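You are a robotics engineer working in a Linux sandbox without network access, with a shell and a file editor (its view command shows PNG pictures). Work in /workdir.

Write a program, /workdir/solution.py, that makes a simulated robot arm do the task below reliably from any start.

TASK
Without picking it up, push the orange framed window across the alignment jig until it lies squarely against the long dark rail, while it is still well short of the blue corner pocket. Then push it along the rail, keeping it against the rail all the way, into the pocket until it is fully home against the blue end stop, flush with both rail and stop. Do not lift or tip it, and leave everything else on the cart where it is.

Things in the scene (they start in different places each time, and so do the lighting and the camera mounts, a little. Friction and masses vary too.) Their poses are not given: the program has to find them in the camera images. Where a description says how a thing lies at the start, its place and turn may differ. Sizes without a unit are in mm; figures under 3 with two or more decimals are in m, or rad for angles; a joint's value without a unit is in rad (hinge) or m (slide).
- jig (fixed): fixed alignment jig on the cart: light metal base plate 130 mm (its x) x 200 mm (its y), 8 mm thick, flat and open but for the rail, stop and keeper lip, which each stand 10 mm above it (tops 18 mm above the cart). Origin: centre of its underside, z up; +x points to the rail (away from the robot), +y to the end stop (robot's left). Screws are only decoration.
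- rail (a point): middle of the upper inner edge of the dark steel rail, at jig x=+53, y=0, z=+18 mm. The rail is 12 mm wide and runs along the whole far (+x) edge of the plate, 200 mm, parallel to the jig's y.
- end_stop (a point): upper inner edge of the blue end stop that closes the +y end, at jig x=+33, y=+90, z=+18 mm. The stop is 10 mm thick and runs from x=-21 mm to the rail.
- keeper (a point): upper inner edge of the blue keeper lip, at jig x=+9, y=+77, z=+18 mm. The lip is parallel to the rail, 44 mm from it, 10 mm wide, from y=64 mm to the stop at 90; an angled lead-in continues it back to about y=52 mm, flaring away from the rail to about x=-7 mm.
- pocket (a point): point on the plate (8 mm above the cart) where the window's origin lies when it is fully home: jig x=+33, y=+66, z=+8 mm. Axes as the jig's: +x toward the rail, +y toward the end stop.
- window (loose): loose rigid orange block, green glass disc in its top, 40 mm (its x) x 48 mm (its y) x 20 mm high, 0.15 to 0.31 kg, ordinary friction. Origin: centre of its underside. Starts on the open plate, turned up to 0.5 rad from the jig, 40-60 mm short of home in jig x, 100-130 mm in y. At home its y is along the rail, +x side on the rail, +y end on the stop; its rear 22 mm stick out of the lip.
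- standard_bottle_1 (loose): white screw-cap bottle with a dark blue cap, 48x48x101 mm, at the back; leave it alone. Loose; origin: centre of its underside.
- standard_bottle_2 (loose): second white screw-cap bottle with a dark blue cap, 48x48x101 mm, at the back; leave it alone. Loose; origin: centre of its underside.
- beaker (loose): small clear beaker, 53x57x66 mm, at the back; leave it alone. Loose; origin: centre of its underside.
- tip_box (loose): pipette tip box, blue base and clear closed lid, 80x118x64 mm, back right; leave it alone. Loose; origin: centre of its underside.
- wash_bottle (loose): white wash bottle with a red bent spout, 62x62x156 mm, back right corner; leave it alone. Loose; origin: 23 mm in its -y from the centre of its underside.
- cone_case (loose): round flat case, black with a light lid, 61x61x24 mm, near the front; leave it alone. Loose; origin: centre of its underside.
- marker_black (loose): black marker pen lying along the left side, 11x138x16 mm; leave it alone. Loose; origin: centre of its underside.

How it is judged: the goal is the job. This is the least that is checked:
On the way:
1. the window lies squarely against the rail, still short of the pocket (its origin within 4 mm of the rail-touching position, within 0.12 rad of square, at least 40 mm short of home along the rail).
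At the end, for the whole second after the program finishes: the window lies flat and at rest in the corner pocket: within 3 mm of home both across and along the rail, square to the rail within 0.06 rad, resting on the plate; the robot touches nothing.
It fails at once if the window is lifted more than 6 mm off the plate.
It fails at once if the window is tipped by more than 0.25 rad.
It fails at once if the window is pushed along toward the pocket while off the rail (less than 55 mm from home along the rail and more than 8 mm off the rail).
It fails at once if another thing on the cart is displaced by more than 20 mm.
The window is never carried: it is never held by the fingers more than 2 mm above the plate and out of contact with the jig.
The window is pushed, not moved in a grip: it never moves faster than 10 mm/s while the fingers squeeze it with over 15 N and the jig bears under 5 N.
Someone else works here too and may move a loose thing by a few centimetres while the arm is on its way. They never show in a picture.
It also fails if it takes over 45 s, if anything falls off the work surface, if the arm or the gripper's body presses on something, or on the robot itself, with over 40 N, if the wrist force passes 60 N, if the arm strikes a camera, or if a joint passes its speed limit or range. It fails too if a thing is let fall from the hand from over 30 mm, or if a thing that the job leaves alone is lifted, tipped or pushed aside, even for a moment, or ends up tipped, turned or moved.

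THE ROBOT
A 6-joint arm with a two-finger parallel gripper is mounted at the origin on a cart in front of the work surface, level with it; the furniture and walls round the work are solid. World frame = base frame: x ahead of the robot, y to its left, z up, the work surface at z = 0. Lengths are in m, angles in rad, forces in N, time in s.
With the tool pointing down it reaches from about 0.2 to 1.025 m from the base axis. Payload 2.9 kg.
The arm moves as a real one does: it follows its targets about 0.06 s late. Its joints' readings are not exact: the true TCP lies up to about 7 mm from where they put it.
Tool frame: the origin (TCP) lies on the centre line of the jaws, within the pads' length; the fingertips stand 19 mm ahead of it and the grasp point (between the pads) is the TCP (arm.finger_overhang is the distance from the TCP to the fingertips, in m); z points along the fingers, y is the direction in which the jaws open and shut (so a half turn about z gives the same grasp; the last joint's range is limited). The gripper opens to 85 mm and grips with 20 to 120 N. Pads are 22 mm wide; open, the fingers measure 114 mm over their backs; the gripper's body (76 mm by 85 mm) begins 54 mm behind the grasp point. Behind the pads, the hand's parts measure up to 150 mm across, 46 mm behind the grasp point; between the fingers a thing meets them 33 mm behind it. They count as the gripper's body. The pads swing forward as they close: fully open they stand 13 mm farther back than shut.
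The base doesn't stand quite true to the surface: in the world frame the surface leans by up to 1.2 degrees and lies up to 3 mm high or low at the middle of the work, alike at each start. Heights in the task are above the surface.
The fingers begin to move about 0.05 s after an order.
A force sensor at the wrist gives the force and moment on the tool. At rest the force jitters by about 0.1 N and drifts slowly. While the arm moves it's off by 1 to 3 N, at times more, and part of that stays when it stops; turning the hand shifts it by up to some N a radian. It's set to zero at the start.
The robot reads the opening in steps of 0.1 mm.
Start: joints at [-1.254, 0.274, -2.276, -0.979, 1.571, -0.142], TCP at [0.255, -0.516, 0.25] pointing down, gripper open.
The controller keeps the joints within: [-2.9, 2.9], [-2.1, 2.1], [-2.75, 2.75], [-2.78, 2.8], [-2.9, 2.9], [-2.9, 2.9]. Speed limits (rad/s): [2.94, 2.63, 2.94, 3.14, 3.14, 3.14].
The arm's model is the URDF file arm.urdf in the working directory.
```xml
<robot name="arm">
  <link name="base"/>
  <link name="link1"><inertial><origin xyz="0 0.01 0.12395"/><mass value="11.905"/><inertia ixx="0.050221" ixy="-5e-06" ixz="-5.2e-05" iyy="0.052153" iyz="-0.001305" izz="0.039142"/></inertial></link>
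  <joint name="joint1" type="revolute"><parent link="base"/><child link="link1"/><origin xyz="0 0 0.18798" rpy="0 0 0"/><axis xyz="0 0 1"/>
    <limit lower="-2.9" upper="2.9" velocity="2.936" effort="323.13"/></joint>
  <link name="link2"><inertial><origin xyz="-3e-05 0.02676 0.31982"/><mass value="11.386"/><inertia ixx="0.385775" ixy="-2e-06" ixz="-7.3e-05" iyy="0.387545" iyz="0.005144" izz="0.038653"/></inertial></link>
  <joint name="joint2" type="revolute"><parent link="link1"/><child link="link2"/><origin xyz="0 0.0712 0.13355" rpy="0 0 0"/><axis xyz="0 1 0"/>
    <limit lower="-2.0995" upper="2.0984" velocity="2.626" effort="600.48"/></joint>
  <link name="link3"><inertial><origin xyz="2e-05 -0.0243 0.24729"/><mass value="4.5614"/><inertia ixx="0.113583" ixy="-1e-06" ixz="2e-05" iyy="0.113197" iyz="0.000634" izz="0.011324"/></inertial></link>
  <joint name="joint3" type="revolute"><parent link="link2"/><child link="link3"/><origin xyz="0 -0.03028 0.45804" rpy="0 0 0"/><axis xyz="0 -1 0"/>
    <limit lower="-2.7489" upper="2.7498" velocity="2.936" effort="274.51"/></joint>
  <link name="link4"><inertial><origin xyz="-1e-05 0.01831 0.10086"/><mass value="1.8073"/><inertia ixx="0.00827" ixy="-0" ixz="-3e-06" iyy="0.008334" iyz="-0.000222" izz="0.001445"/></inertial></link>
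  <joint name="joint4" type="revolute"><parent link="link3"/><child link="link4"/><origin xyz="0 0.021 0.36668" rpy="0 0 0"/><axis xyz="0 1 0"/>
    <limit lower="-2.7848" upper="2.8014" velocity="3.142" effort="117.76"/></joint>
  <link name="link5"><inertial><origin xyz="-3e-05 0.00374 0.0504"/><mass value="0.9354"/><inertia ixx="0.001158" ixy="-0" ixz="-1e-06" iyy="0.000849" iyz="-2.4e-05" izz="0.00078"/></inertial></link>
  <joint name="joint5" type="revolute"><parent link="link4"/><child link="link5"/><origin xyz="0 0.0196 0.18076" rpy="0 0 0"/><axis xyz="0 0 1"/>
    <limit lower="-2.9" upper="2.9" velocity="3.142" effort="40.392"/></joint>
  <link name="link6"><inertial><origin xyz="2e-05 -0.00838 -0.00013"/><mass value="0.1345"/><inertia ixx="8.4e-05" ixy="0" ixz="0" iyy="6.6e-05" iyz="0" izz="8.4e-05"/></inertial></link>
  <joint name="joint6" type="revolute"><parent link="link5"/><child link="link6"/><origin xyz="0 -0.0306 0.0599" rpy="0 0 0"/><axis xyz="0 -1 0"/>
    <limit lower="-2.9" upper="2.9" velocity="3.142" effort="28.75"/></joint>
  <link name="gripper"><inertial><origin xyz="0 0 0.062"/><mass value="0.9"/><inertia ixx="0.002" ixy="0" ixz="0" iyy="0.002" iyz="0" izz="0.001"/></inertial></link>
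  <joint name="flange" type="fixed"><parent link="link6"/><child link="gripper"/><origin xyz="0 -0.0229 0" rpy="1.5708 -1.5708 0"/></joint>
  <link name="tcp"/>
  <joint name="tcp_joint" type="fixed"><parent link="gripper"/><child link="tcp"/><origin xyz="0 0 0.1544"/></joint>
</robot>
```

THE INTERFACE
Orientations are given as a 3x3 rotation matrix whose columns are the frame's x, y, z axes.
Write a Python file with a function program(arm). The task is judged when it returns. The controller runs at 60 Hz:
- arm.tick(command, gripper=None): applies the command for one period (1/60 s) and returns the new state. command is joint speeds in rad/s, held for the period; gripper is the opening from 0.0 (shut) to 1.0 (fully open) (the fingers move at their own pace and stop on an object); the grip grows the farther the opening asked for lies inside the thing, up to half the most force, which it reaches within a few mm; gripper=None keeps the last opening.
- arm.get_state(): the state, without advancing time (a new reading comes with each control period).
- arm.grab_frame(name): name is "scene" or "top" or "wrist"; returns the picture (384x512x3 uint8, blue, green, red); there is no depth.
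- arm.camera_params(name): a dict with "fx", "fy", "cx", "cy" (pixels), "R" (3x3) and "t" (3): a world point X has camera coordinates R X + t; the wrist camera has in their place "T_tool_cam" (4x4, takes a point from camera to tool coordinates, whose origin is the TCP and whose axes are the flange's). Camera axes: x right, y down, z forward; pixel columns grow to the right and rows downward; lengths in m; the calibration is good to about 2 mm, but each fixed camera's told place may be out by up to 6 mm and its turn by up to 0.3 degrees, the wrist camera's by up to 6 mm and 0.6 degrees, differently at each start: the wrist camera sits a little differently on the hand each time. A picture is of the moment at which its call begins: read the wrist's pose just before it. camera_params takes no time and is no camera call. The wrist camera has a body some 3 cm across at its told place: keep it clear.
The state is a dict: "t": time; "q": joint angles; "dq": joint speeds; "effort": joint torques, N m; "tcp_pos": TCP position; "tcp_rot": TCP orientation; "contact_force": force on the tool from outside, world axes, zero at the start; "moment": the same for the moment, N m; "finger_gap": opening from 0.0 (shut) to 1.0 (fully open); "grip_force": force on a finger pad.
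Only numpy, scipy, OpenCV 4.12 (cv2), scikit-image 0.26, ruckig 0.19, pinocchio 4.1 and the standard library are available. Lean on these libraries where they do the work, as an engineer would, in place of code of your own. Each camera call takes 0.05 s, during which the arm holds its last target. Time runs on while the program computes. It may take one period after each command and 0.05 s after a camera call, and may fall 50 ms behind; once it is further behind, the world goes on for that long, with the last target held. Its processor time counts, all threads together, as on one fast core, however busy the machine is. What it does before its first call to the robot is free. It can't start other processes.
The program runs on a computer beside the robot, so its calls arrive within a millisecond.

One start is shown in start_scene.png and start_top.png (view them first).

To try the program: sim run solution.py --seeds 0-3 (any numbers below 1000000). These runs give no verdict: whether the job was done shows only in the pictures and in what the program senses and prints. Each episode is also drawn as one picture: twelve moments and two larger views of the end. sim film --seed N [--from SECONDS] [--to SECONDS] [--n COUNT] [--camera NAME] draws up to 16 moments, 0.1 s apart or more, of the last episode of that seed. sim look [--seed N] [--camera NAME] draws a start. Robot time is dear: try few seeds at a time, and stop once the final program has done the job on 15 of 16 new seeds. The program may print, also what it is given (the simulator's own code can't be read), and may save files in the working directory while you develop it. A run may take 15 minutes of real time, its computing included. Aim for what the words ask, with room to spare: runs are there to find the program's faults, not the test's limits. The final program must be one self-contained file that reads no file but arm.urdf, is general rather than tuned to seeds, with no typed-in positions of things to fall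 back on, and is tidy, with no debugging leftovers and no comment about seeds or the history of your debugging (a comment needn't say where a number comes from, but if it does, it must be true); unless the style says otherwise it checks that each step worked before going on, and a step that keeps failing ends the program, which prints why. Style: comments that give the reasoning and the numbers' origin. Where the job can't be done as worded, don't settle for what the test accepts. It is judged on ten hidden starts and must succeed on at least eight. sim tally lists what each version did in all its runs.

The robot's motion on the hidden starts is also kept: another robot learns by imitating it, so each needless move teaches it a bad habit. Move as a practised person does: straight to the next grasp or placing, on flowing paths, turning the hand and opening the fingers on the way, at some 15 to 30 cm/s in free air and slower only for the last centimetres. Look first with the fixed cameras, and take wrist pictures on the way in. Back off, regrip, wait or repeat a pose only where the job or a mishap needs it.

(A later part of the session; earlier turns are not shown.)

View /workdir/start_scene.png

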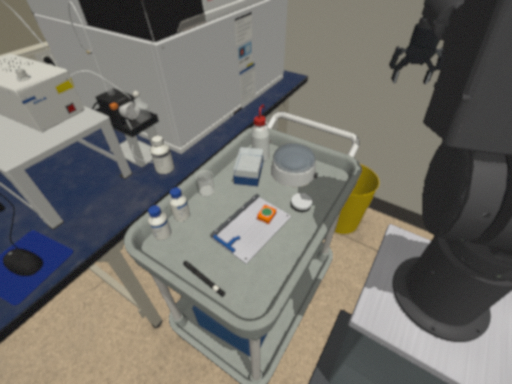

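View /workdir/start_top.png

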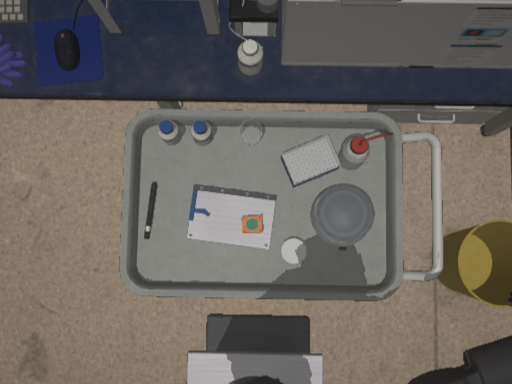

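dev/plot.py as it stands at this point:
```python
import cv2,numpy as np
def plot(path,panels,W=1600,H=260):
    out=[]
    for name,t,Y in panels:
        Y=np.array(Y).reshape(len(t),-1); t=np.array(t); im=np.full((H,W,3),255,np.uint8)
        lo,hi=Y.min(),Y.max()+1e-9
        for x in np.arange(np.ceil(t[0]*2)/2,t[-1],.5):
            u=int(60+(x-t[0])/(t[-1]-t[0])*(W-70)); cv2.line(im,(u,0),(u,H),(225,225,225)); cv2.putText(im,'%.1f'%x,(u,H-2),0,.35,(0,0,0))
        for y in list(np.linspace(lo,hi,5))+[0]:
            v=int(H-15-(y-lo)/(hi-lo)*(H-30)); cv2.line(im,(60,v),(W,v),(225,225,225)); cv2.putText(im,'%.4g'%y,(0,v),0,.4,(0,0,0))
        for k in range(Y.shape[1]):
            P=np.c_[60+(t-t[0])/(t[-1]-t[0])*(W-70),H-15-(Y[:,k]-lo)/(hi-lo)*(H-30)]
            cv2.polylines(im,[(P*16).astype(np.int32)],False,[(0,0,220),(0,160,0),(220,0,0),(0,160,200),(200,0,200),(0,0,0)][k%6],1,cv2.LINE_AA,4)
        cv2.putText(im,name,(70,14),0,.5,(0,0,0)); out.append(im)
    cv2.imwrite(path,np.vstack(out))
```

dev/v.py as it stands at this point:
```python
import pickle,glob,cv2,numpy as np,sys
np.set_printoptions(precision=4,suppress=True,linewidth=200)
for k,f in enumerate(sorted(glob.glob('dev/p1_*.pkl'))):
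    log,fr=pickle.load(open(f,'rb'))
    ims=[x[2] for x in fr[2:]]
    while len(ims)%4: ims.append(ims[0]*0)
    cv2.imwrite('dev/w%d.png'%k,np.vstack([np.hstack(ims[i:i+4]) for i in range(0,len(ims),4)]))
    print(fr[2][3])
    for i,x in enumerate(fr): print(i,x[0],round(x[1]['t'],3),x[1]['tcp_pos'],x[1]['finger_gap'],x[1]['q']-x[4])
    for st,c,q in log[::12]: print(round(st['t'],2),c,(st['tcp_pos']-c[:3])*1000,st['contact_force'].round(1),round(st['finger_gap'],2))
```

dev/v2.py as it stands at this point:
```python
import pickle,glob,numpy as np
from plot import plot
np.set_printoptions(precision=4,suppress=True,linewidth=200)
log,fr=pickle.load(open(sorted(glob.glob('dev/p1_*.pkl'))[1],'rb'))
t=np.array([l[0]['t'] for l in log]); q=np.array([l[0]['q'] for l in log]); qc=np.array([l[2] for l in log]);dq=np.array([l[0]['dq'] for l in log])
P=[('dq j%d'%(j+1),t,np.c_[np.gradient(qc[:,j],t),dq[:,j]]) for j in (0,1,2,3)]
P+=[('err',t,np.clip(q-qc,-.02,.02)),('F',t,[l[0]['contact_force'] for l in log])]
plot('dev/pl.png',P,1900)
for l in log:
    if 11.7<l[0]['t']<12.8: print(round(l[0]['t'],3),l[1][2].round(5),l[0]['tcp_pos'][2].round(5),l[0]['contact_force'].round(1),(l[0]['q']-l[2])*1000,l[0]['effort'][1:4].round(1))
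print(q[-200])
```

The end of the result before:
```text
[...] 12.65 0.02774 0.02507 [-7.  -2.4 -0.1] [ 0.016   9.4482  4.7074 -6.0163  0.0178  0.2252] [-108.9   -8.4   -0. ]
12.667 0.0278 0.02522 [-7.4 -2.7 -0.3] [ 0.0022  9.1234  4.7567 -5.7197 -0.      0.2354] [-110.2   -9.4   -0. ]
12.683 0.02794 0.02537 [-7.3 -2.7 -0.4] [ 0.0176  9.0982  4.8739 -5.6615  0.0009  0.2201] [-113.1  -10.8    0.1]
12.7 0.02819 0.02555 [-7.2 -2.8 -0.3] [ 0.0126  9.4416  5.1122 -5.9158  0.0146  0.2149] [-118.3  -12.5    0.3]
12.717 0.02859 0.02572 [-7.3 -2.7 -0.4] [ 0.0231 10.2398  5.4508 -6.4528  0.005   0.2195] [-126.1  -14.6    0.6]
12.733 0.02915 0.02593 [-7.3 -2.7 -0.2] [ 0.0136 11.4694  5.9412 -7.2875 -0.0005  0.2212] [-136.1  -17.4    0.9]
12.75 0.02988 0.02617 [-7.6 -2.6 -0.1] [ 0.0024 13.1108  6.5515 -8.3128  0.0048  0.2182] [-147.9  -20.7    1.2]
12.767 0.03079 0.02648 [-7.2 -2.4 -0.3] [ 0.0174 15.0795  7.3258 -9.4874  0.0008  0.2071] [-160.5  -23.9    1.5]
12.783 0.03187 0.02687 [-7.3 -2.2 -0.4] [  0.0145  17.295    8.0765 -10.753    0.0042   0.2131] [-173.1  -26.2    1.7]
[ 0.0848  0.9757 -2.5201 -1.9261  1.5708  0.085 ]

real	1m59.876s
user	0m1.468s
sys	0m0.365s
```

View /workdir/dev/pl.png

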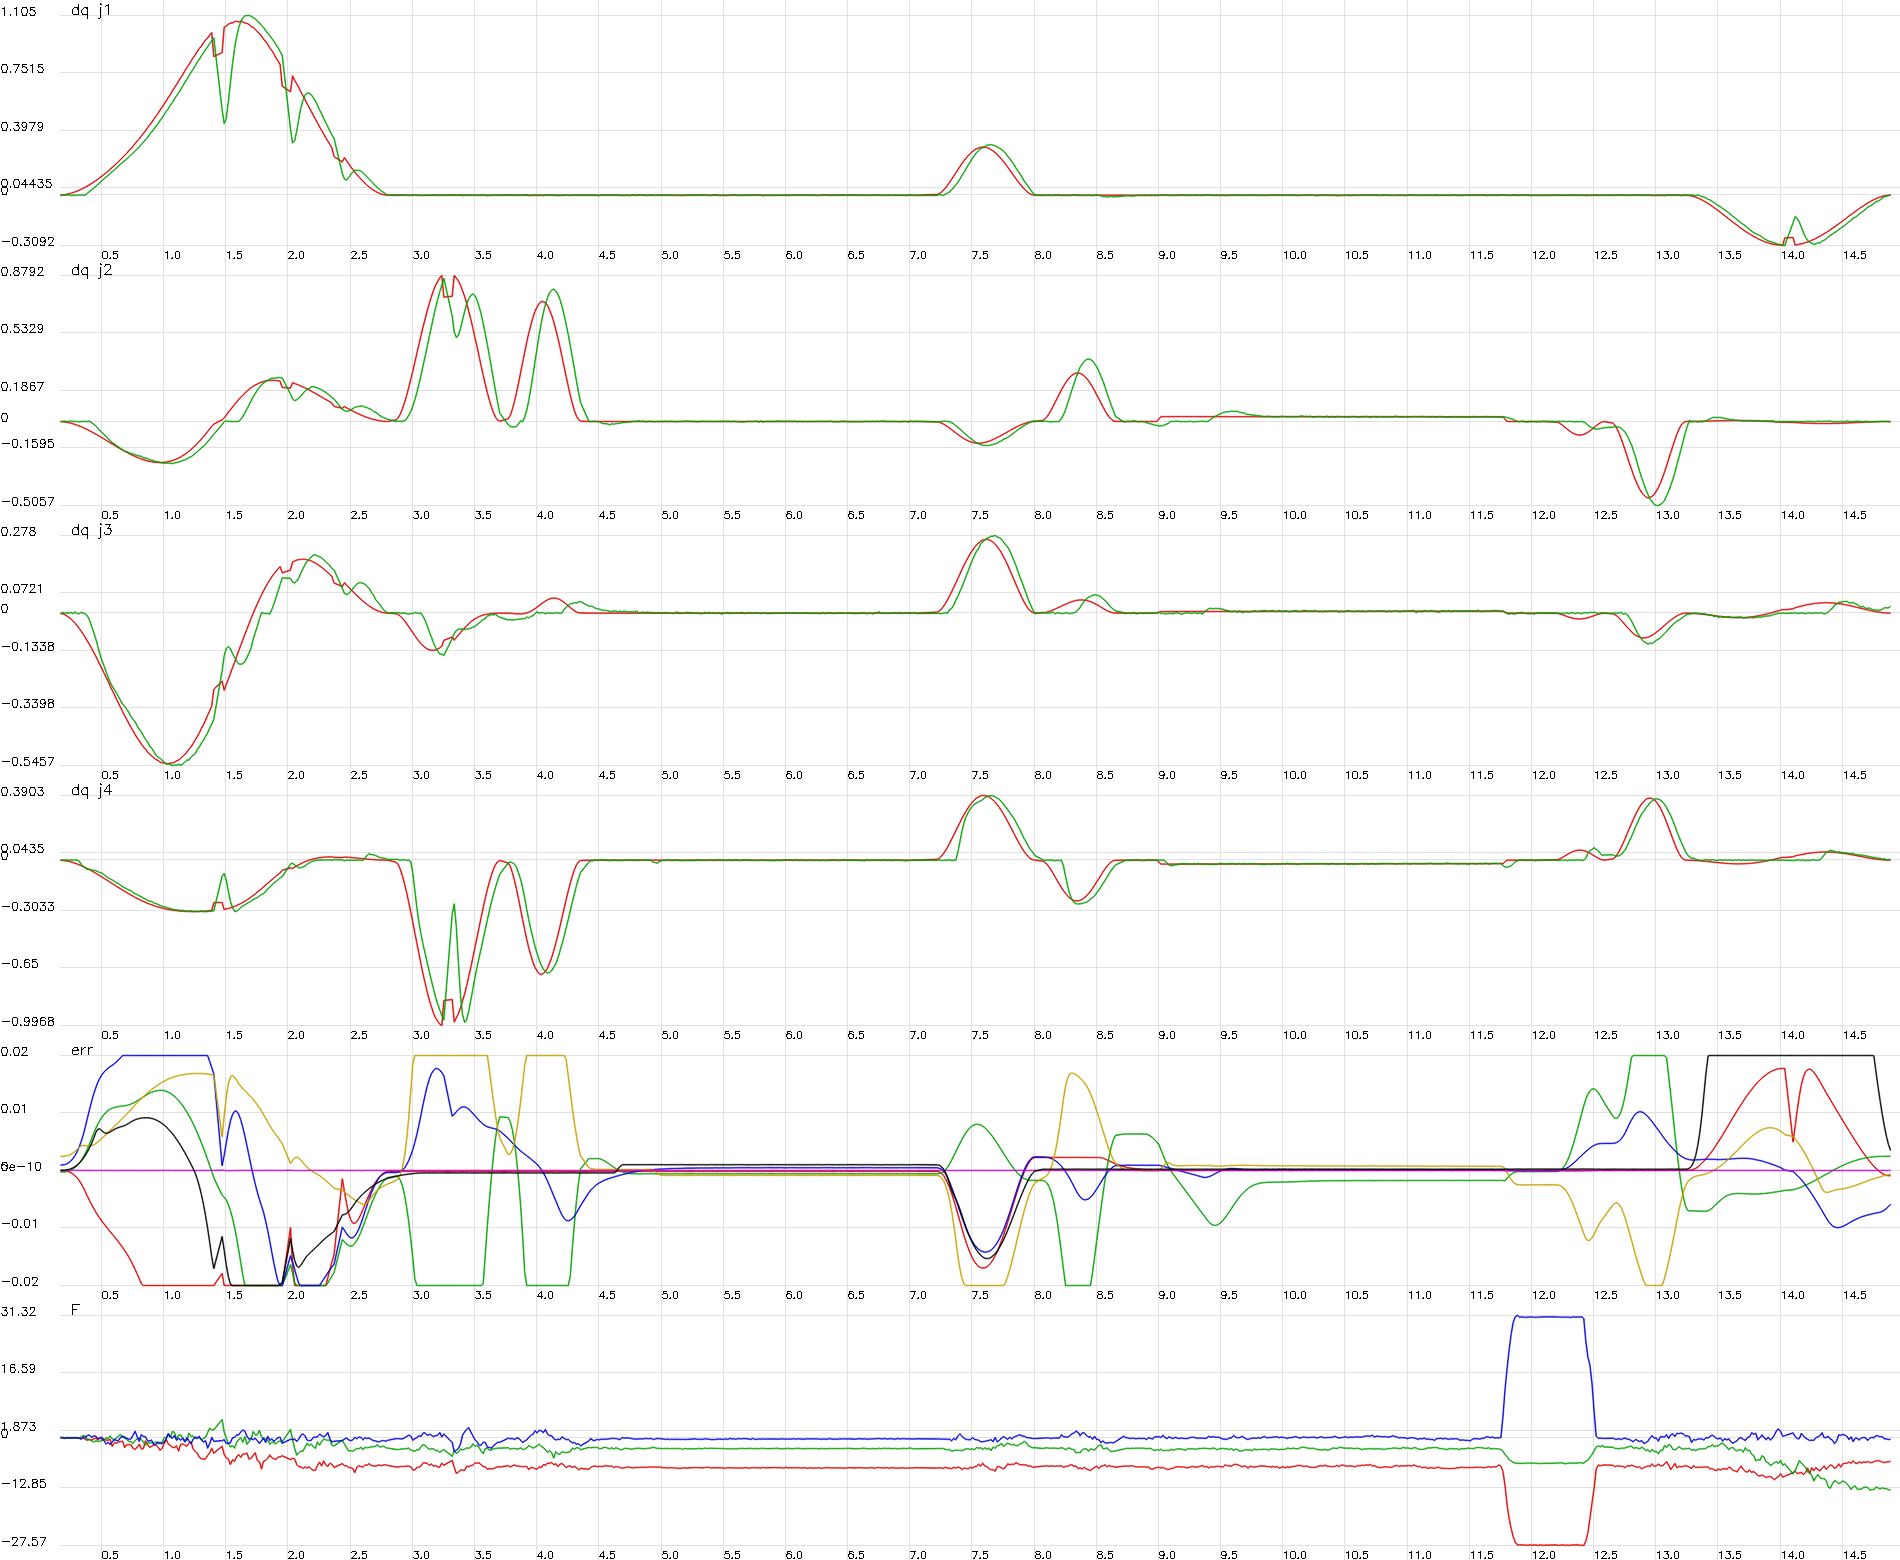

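```bash
cd /workdir; cat > dev/v3.py <<'E'
import pickle,glob,numpy as np,pinocchio as pin
from plot import plot
np.set_printoptions(precision=4,suppress=True,linewidth=200)
M=pin.buildModelFromUrdf('arm.urdf'); D=M.createData()
log,fr=pickle.load(open(sorted(glob.glob('dev/p1_*.pkl'))[1],'rb'))
t=np.array([l[0]['t'] for l in log]); q=np.array([l[0]['q'] for l in log]); qc=np.array([l[2] for l in log]);dq=np.array([l[0]['dq'] for l in log]);ef=np.array([l[0]['effort'] for l in log])
g=np.array([pin.computeGeneralizedGravity(M,D,x).copy() for x in q]); u=ef-g
print(np.diag(pin.crba(M,D,q[-200])))
m=t>6.5
P=[]
for j,kp in ((0,10000),(1,10000),(2,4000),(3,1400)):
    P+=[('j%d u, kp*e, kp*(e-.06dq), dq'%(j+1),t[m],np.clip(np.c_[u[m,j],kp*(qc-q)[m,j],kp*(qc-q-.06*dq)[m,j],dq[m,j]*kp/50],-kp*.015,kp*.015))]
plot('dev/pl.png',P,1900,400)
E
python3 dev/v3.py
cat > dev/v4.py <<'E'
import cv2,numpy as np,pickle,glob
d=pickle.load(open(glob.glob('dev/start*')[0],'rb')); ref,c=d['top']
sift=cv2.SIFT_create(); k0,d0=sift.detectAndCompute(ref,None)
ims=[]
for s in range(1,47):
    im=cv2.imread('pics/look_%d.png'%s)
    g=lambda x:cv2.GaussianBlur(cv2.cvtColor(x,cv2.COLOR_BGR2GRAY),(0,0),2).astype(np.float32)
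    mask=np.full((384,512),255,np.uint8); mask[135:275,145:385]=0
    W=np.eye(2,3,dtype=np.float32)
    sh,_=cv2.phaseCorrelate(g(ref),g(im)); W[:,2]=sh
    try: _,W=cv2.findTransformECC(g(ref),g(im),W,cv2.MOTION_AFFINE,(3,100,1e-5),None,5)
    except: print('f')
    a=cv2.warpAffine(im,W,(512,384),flags=cv2.WARP_INVERSE_MAP|cv2.INTER_LINEAR)
    h=cv2.cvtColor(a,cv2.COLOR_BGR2HSV)
    m=((h[...,0]>6)&(h[...,0]<22)&(h[...,1]>130)&(h[...,2]>120)).astype(np.uint8); m[:150]=0;m[280:]=0;m[:,350:]=0;m[:,:150]=0
    v,u=np.nonzero(m); u,v=np.mean(u),np.mean(v)
    o=-c['R'].T@c['t']; dd=c['R'].T@np.array([(u-c['cx'])/c['fx'],(v-c['cy'])/c['fy'],1]); w=o+dd*(0.028-o[2])/dd[2]; print(s,w.round(3),len(np.nonzero(m)[0]))
    a=a[105:305,115:415].copy(); cv2.putText(a,str(s),(5,15),0,.5,(0,0,255)); ims.append(a)
ims+= [ims[0]*0]*2
cv2.imwrite('dev/m.png',np.vstack([np.hstack(ims[i:i+6]) for i in range(0,48,6)]))
E
python3 dev/v4.py
```

View /workdir/dev/pl.png

View /workdir/dev/m.png

```text
[2.3725 2.8268 0.9596 0.1521 0.0151 0.0011]
1 [0.439 0.033 0.028] 165
2 [0.443 0.042 0.028] 161
3 [0.493 0.034 0.028] 138
4 [ 0.501 -0.013  0.028] 106
5 [nan nan nan] 0
6 [0.466 0.036 0.028] 58
7 [0.473 0.    0.028] 116
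8 [0.468 0.055 0.028] 107
9 [0.459 0.055 0.028] 114
10 [0.462 0.015 0.028] 132
11 [0.465 0.055 0.028] 165
12 [nan nan nan] 0
13 [0.429 0.035 0.028] 100
14 [0.475 0.001 0.028] 161
15 [0.486 0.043 0.028] 5
f
16 [nan nan nan] 0
17 [0.515 0.037 0.028] 113
18 [0.447 0.005 0.028] 156
19 [0.485 0.067 0.028] 102
20 [0.449 0.026 0.028] 157
21 [0.45  0.05  0.028] 95
22 [ 0.513 -0.002  0.028] 99
23 [0.432 0.041 0.028] 151
24 [0.532 0.009 0.028] 31
25 [0.531 0.055 0.028] 148
26 [0.487 0.051 0.028] 85
27 [0.493 0.031 0.028] 151
28 [0.519 0.068 0.028] 142
29 [ 0.496 -0.022  0.028] 145
30 [0.511 0.063 0.028] 148
31 [0.446 0.019 0.028] 100
32 [0.519 0.013 0.028] 102
33 [0.474 0.043 0.028] 131
34 [ 0.473 -0.022  0.028] 73
35 [ 0.446 -0.009  0.028] 79
36 [ 0.489 -0.021  0.028] 97
37 [0.441 0.006 0.028] 118
38 [ 0.456 -0.012  0.028] 99
39 [0.428 0.025 0.028] 109
40 [ 0.478 -0.026  0.028] 96
41 [0.471 0.011 0.028] 90
42 [0.46  0.019 0.028] 53
43 [ 0.472 -0.051  0.028] 125
44 [0.428 0.049 0.028] 160
45 [ 0.475 -0.018  0.028] 154
f
46 [nan nan nan] 0
numpy/_core/fromnumeric.py:3860: RuntimeWarning: Mean of empty slice.
  return _methods._mean(a, axis=axis, dtype=dtype,
numpy/_core/_methods.py:144: RuntimeWarning: invalid value encountered in scalar divide
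  ret = ret.dtype.type(ret / rcount)
```

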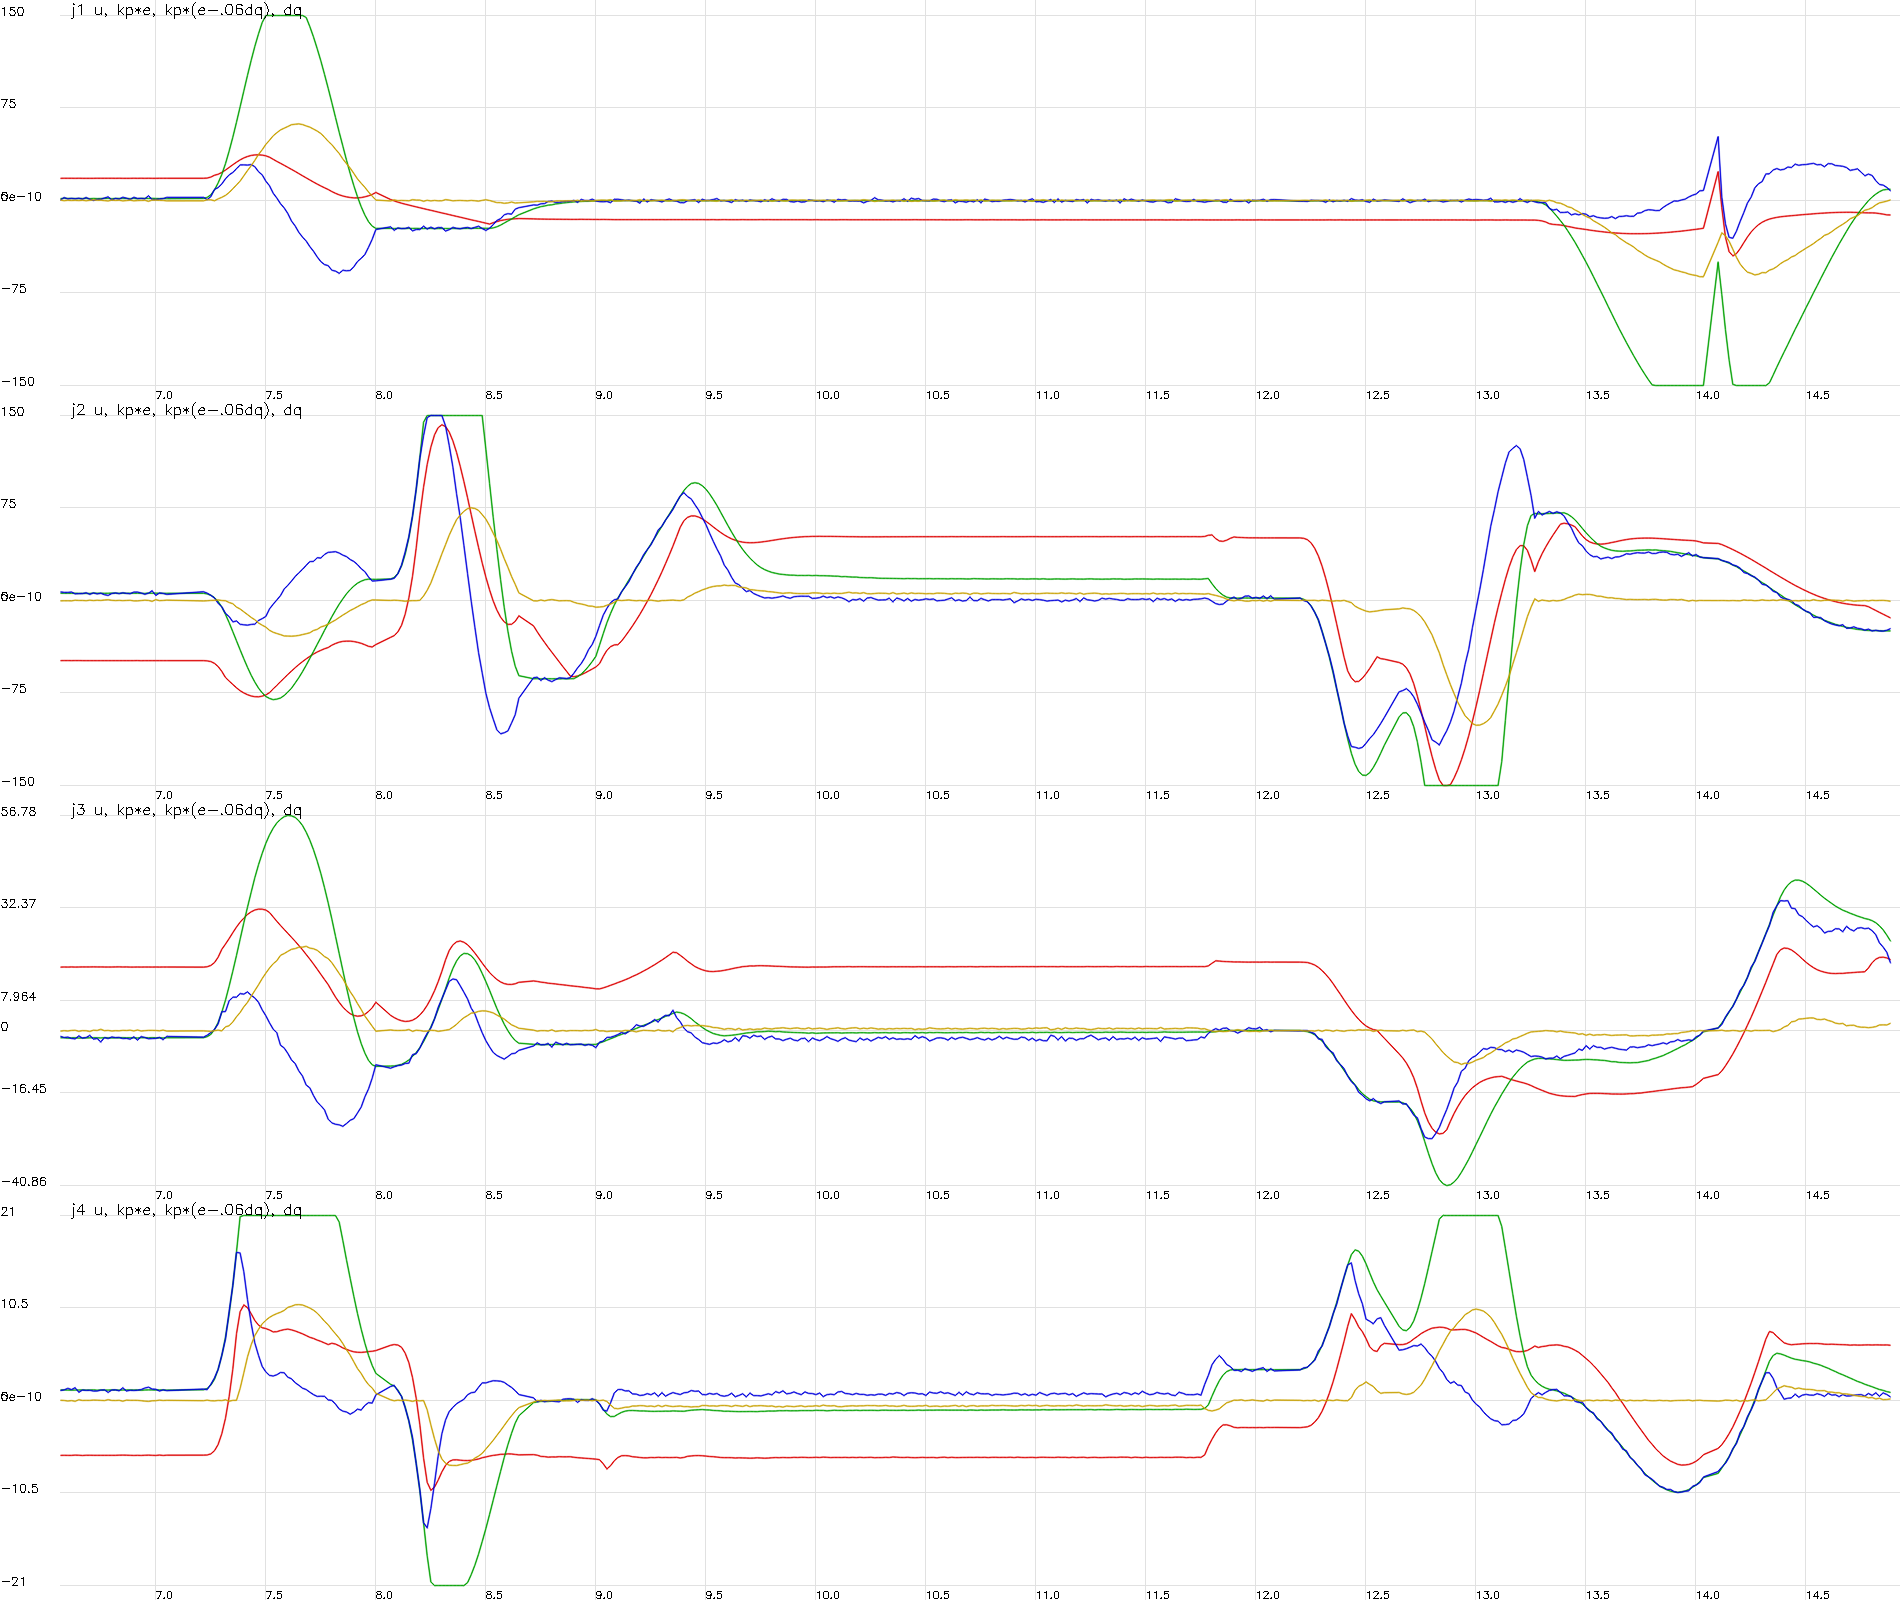

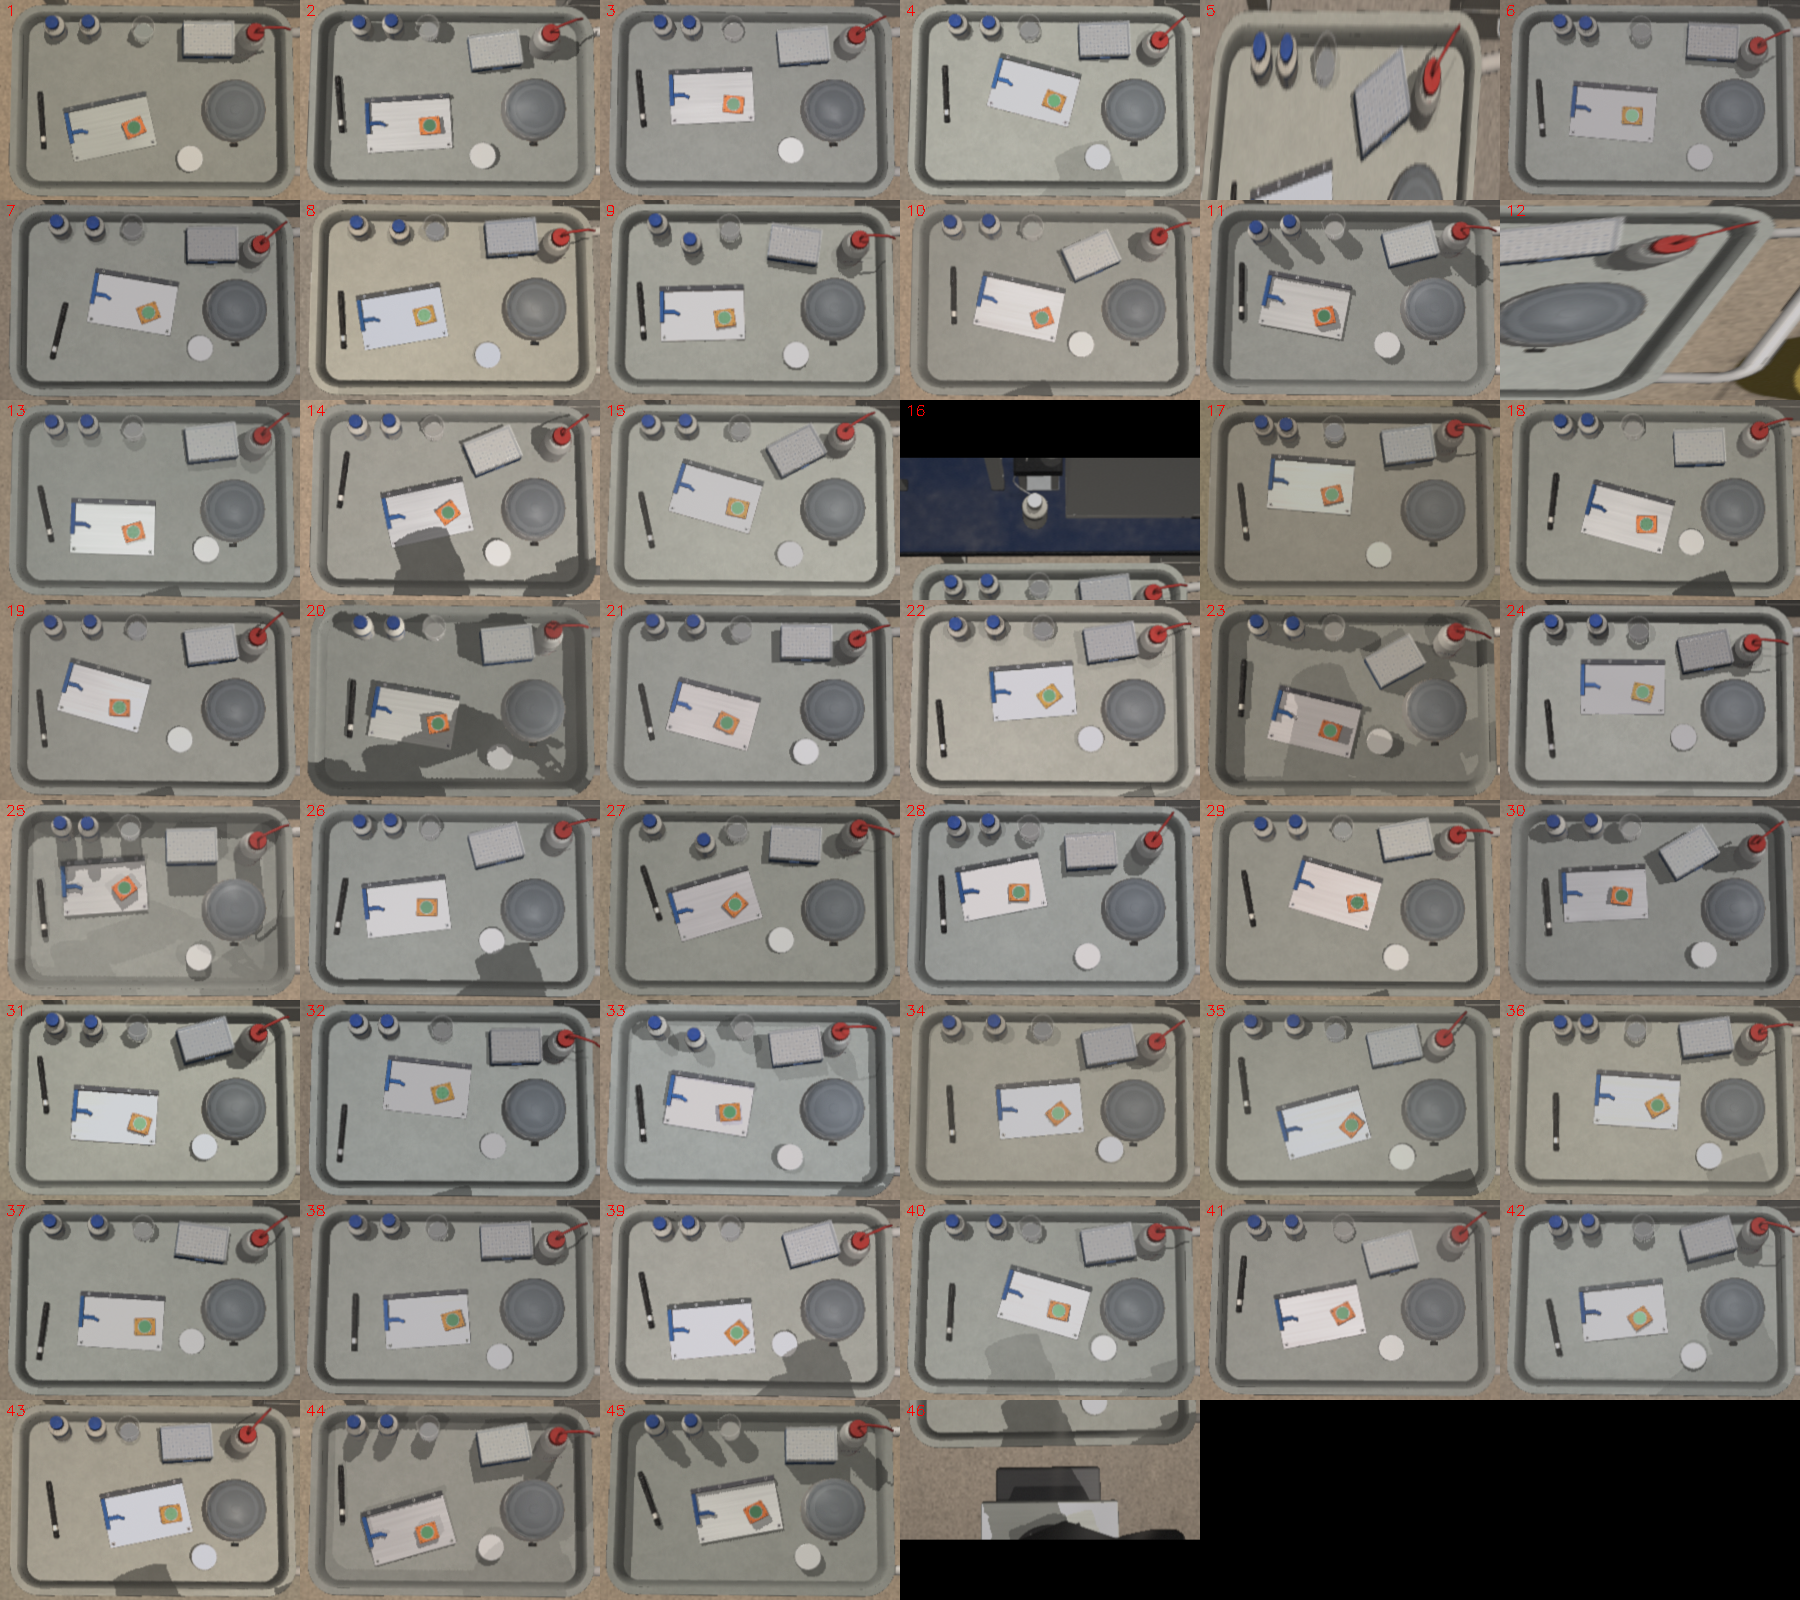

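```bash
cd /workdir; cat > dev/fit.py <<'E'
import pickle,glob,numpy as np,pinocchio as pin
from plot import plot
from scipy.optimize import least_squares
np.set_printoptions(precision=4,suppress=True,linewidth=200)
M=pin.buildModelFromUrdf('arm.urdf'); D=M.createData()
P=[]
for k in (1,0):
  log,fr=pickle.load(open(sorted(glob.glob('dev/p1_*.pkl'))[k],'rb'))
  t=np.array([l[0]['t'] for l in log]); q=np.array([l[0]['q'] for l in log]); qc=np.array([l[2] for l in log]);dq=np.array([l[0]['dq'] for l in log]);ef=np.array([l[0]['effort'] for l in log])
  g=np.array([pin.computeGeneralizedGravity(M,D,x).copy() for x in q]); u=ef-g
  ok=np.r_[False,np.diff(t)<.02]; ok=ok&np.roll(ok,1)&np.roll(ok,-1)&np.roll(ok,2)&np.roll(ok,-2)
  if k==0: ok&=t>5
  vc=np.r_[np.zeros((1,6)),np.diff(qc,axis=0)*60]
  for j in range(6):
    e=(qc-q)[:,j]
    if k==0 and j==2: e=e+.1118
    d=lambda x:x-np.roll(x,1); av=lambda x:(x+np.roll(x,1))/2
    A=np.c_[d(e),d(dq[:,j]),d(vc[:,j]),av(e)/60,av(dq[:,j])/60]
    m=ok
    x=least_squares(lambda x:A[m]@x-d(u[:,j])[m],np.linalg.lstsq(A[m],d(u[:,j])[m],rcond=None)[0],loss='soft_l1',f_scale=.1).x
    acc=np.gradient(dq[:,j],t); mm=ok&(abs(dq[:,j])>.02)
    B=np.c_[acc,np.sign(dq[:,j]),dq[:,j],np.ones(len(t))]
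    y=np.linalg.lstsq(B[mm],u[mm,j],rcond=None)[0] if mm.sum()>5 else 0
    print(k,j+1,'kp,-kd,vc,ki,kiv',x,'J,f,b,c',y)
    if k==1 and j<4: P.append(('I j%d'%(j+1),t,np.c_[u[:,j]-x[0]*e-x[1]*dq[:,j]-x[2]*vc[:,j],np.clip(dq[:,j]*x[0]/20,-x[0]/100,x[0]/100)]))
plot('dev/pl.png',P,1900,330)
E
python3 dev/fit.py
```

View /workdir/dev/pl.png

```text
1 1 kp,-kd,vc,ki,kiv [ 2917.1892  -102.5145    -1.7609 -8225.7253   427.8885] J,f,b,c [12.5576 16.2319 17.6533  0.4078]
1 2 kp,-kd,vc,ki,kiv [7434.1295 -424.4878   38.721  7412.7862 -501.4962] J,f,b,c [34.7199 49.6484 51.281   0.0973]
1 3 kp,-kd,vc,ki,kiv [3382.3392 -100.9614  -45.9094 1760.3492 -108.2122] J,f,b,c [11.4786 16.8064 17.9322 -0.1206]
1 4 kp,-kd,vc,ki,kiv [1314.1987  -43.6456  -26.174  2664.7635 -158.3778] J,f,b,c [0.9367 6.4356 3.0573 0.0483]
1 5 kp,-kd,vc,ki,kiv [  -52.5764    -0.4114 -2568.712   -681.202      9.9419] J,f,b,c 0
1 6 kp,-kd,vc,ki,kiv [333.399   -7.6925 -10.0773 288.8813 -18.3472] J,f,b,c [ 0.1887  1.8561  0.9134 -0.001 ]
0 1 kp,-kd,vc,ki,kiv [  418.0753   -46.9223    78.6753 -3950.1082   125.2836] J,f,b,c [13.6346 15.8812 19.2038  0.488 ]
0 2 kp,-kd,vc,ki,kiv [7432.2517 -389.667    39.6927 6472.8904 -318.2409] J,f,b,c [34.916  50.0422 52.001   0.2809]
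0 3 kp,-kd,vc,ki,kiv [3386.2986  -49.8727 -124.36    743.4077 -164.6511] J,f,b,c [11.3002 16.5792 16.998   0.1033]
0 4 kp,-kd,vc,ki,kiv [1263.9458  -38.2531  -26.1639 1985.6959 -127.0192] J,f,b,c [0.8881 6.4165 3.0618 0.1138]
0 5 kp,-kd,vc,ki,kiv [-170.0973   -0.131  5749.6875  407.5549   34.5015] J,f,b,c 0
0 6 kp,-kd,vc,ki,kiv [ 310.9046   -8.3629   -9.7074 1452.1186  -86.0816] J,f,b,c [0.1886 1.8502 0.9219 0.0025]
```

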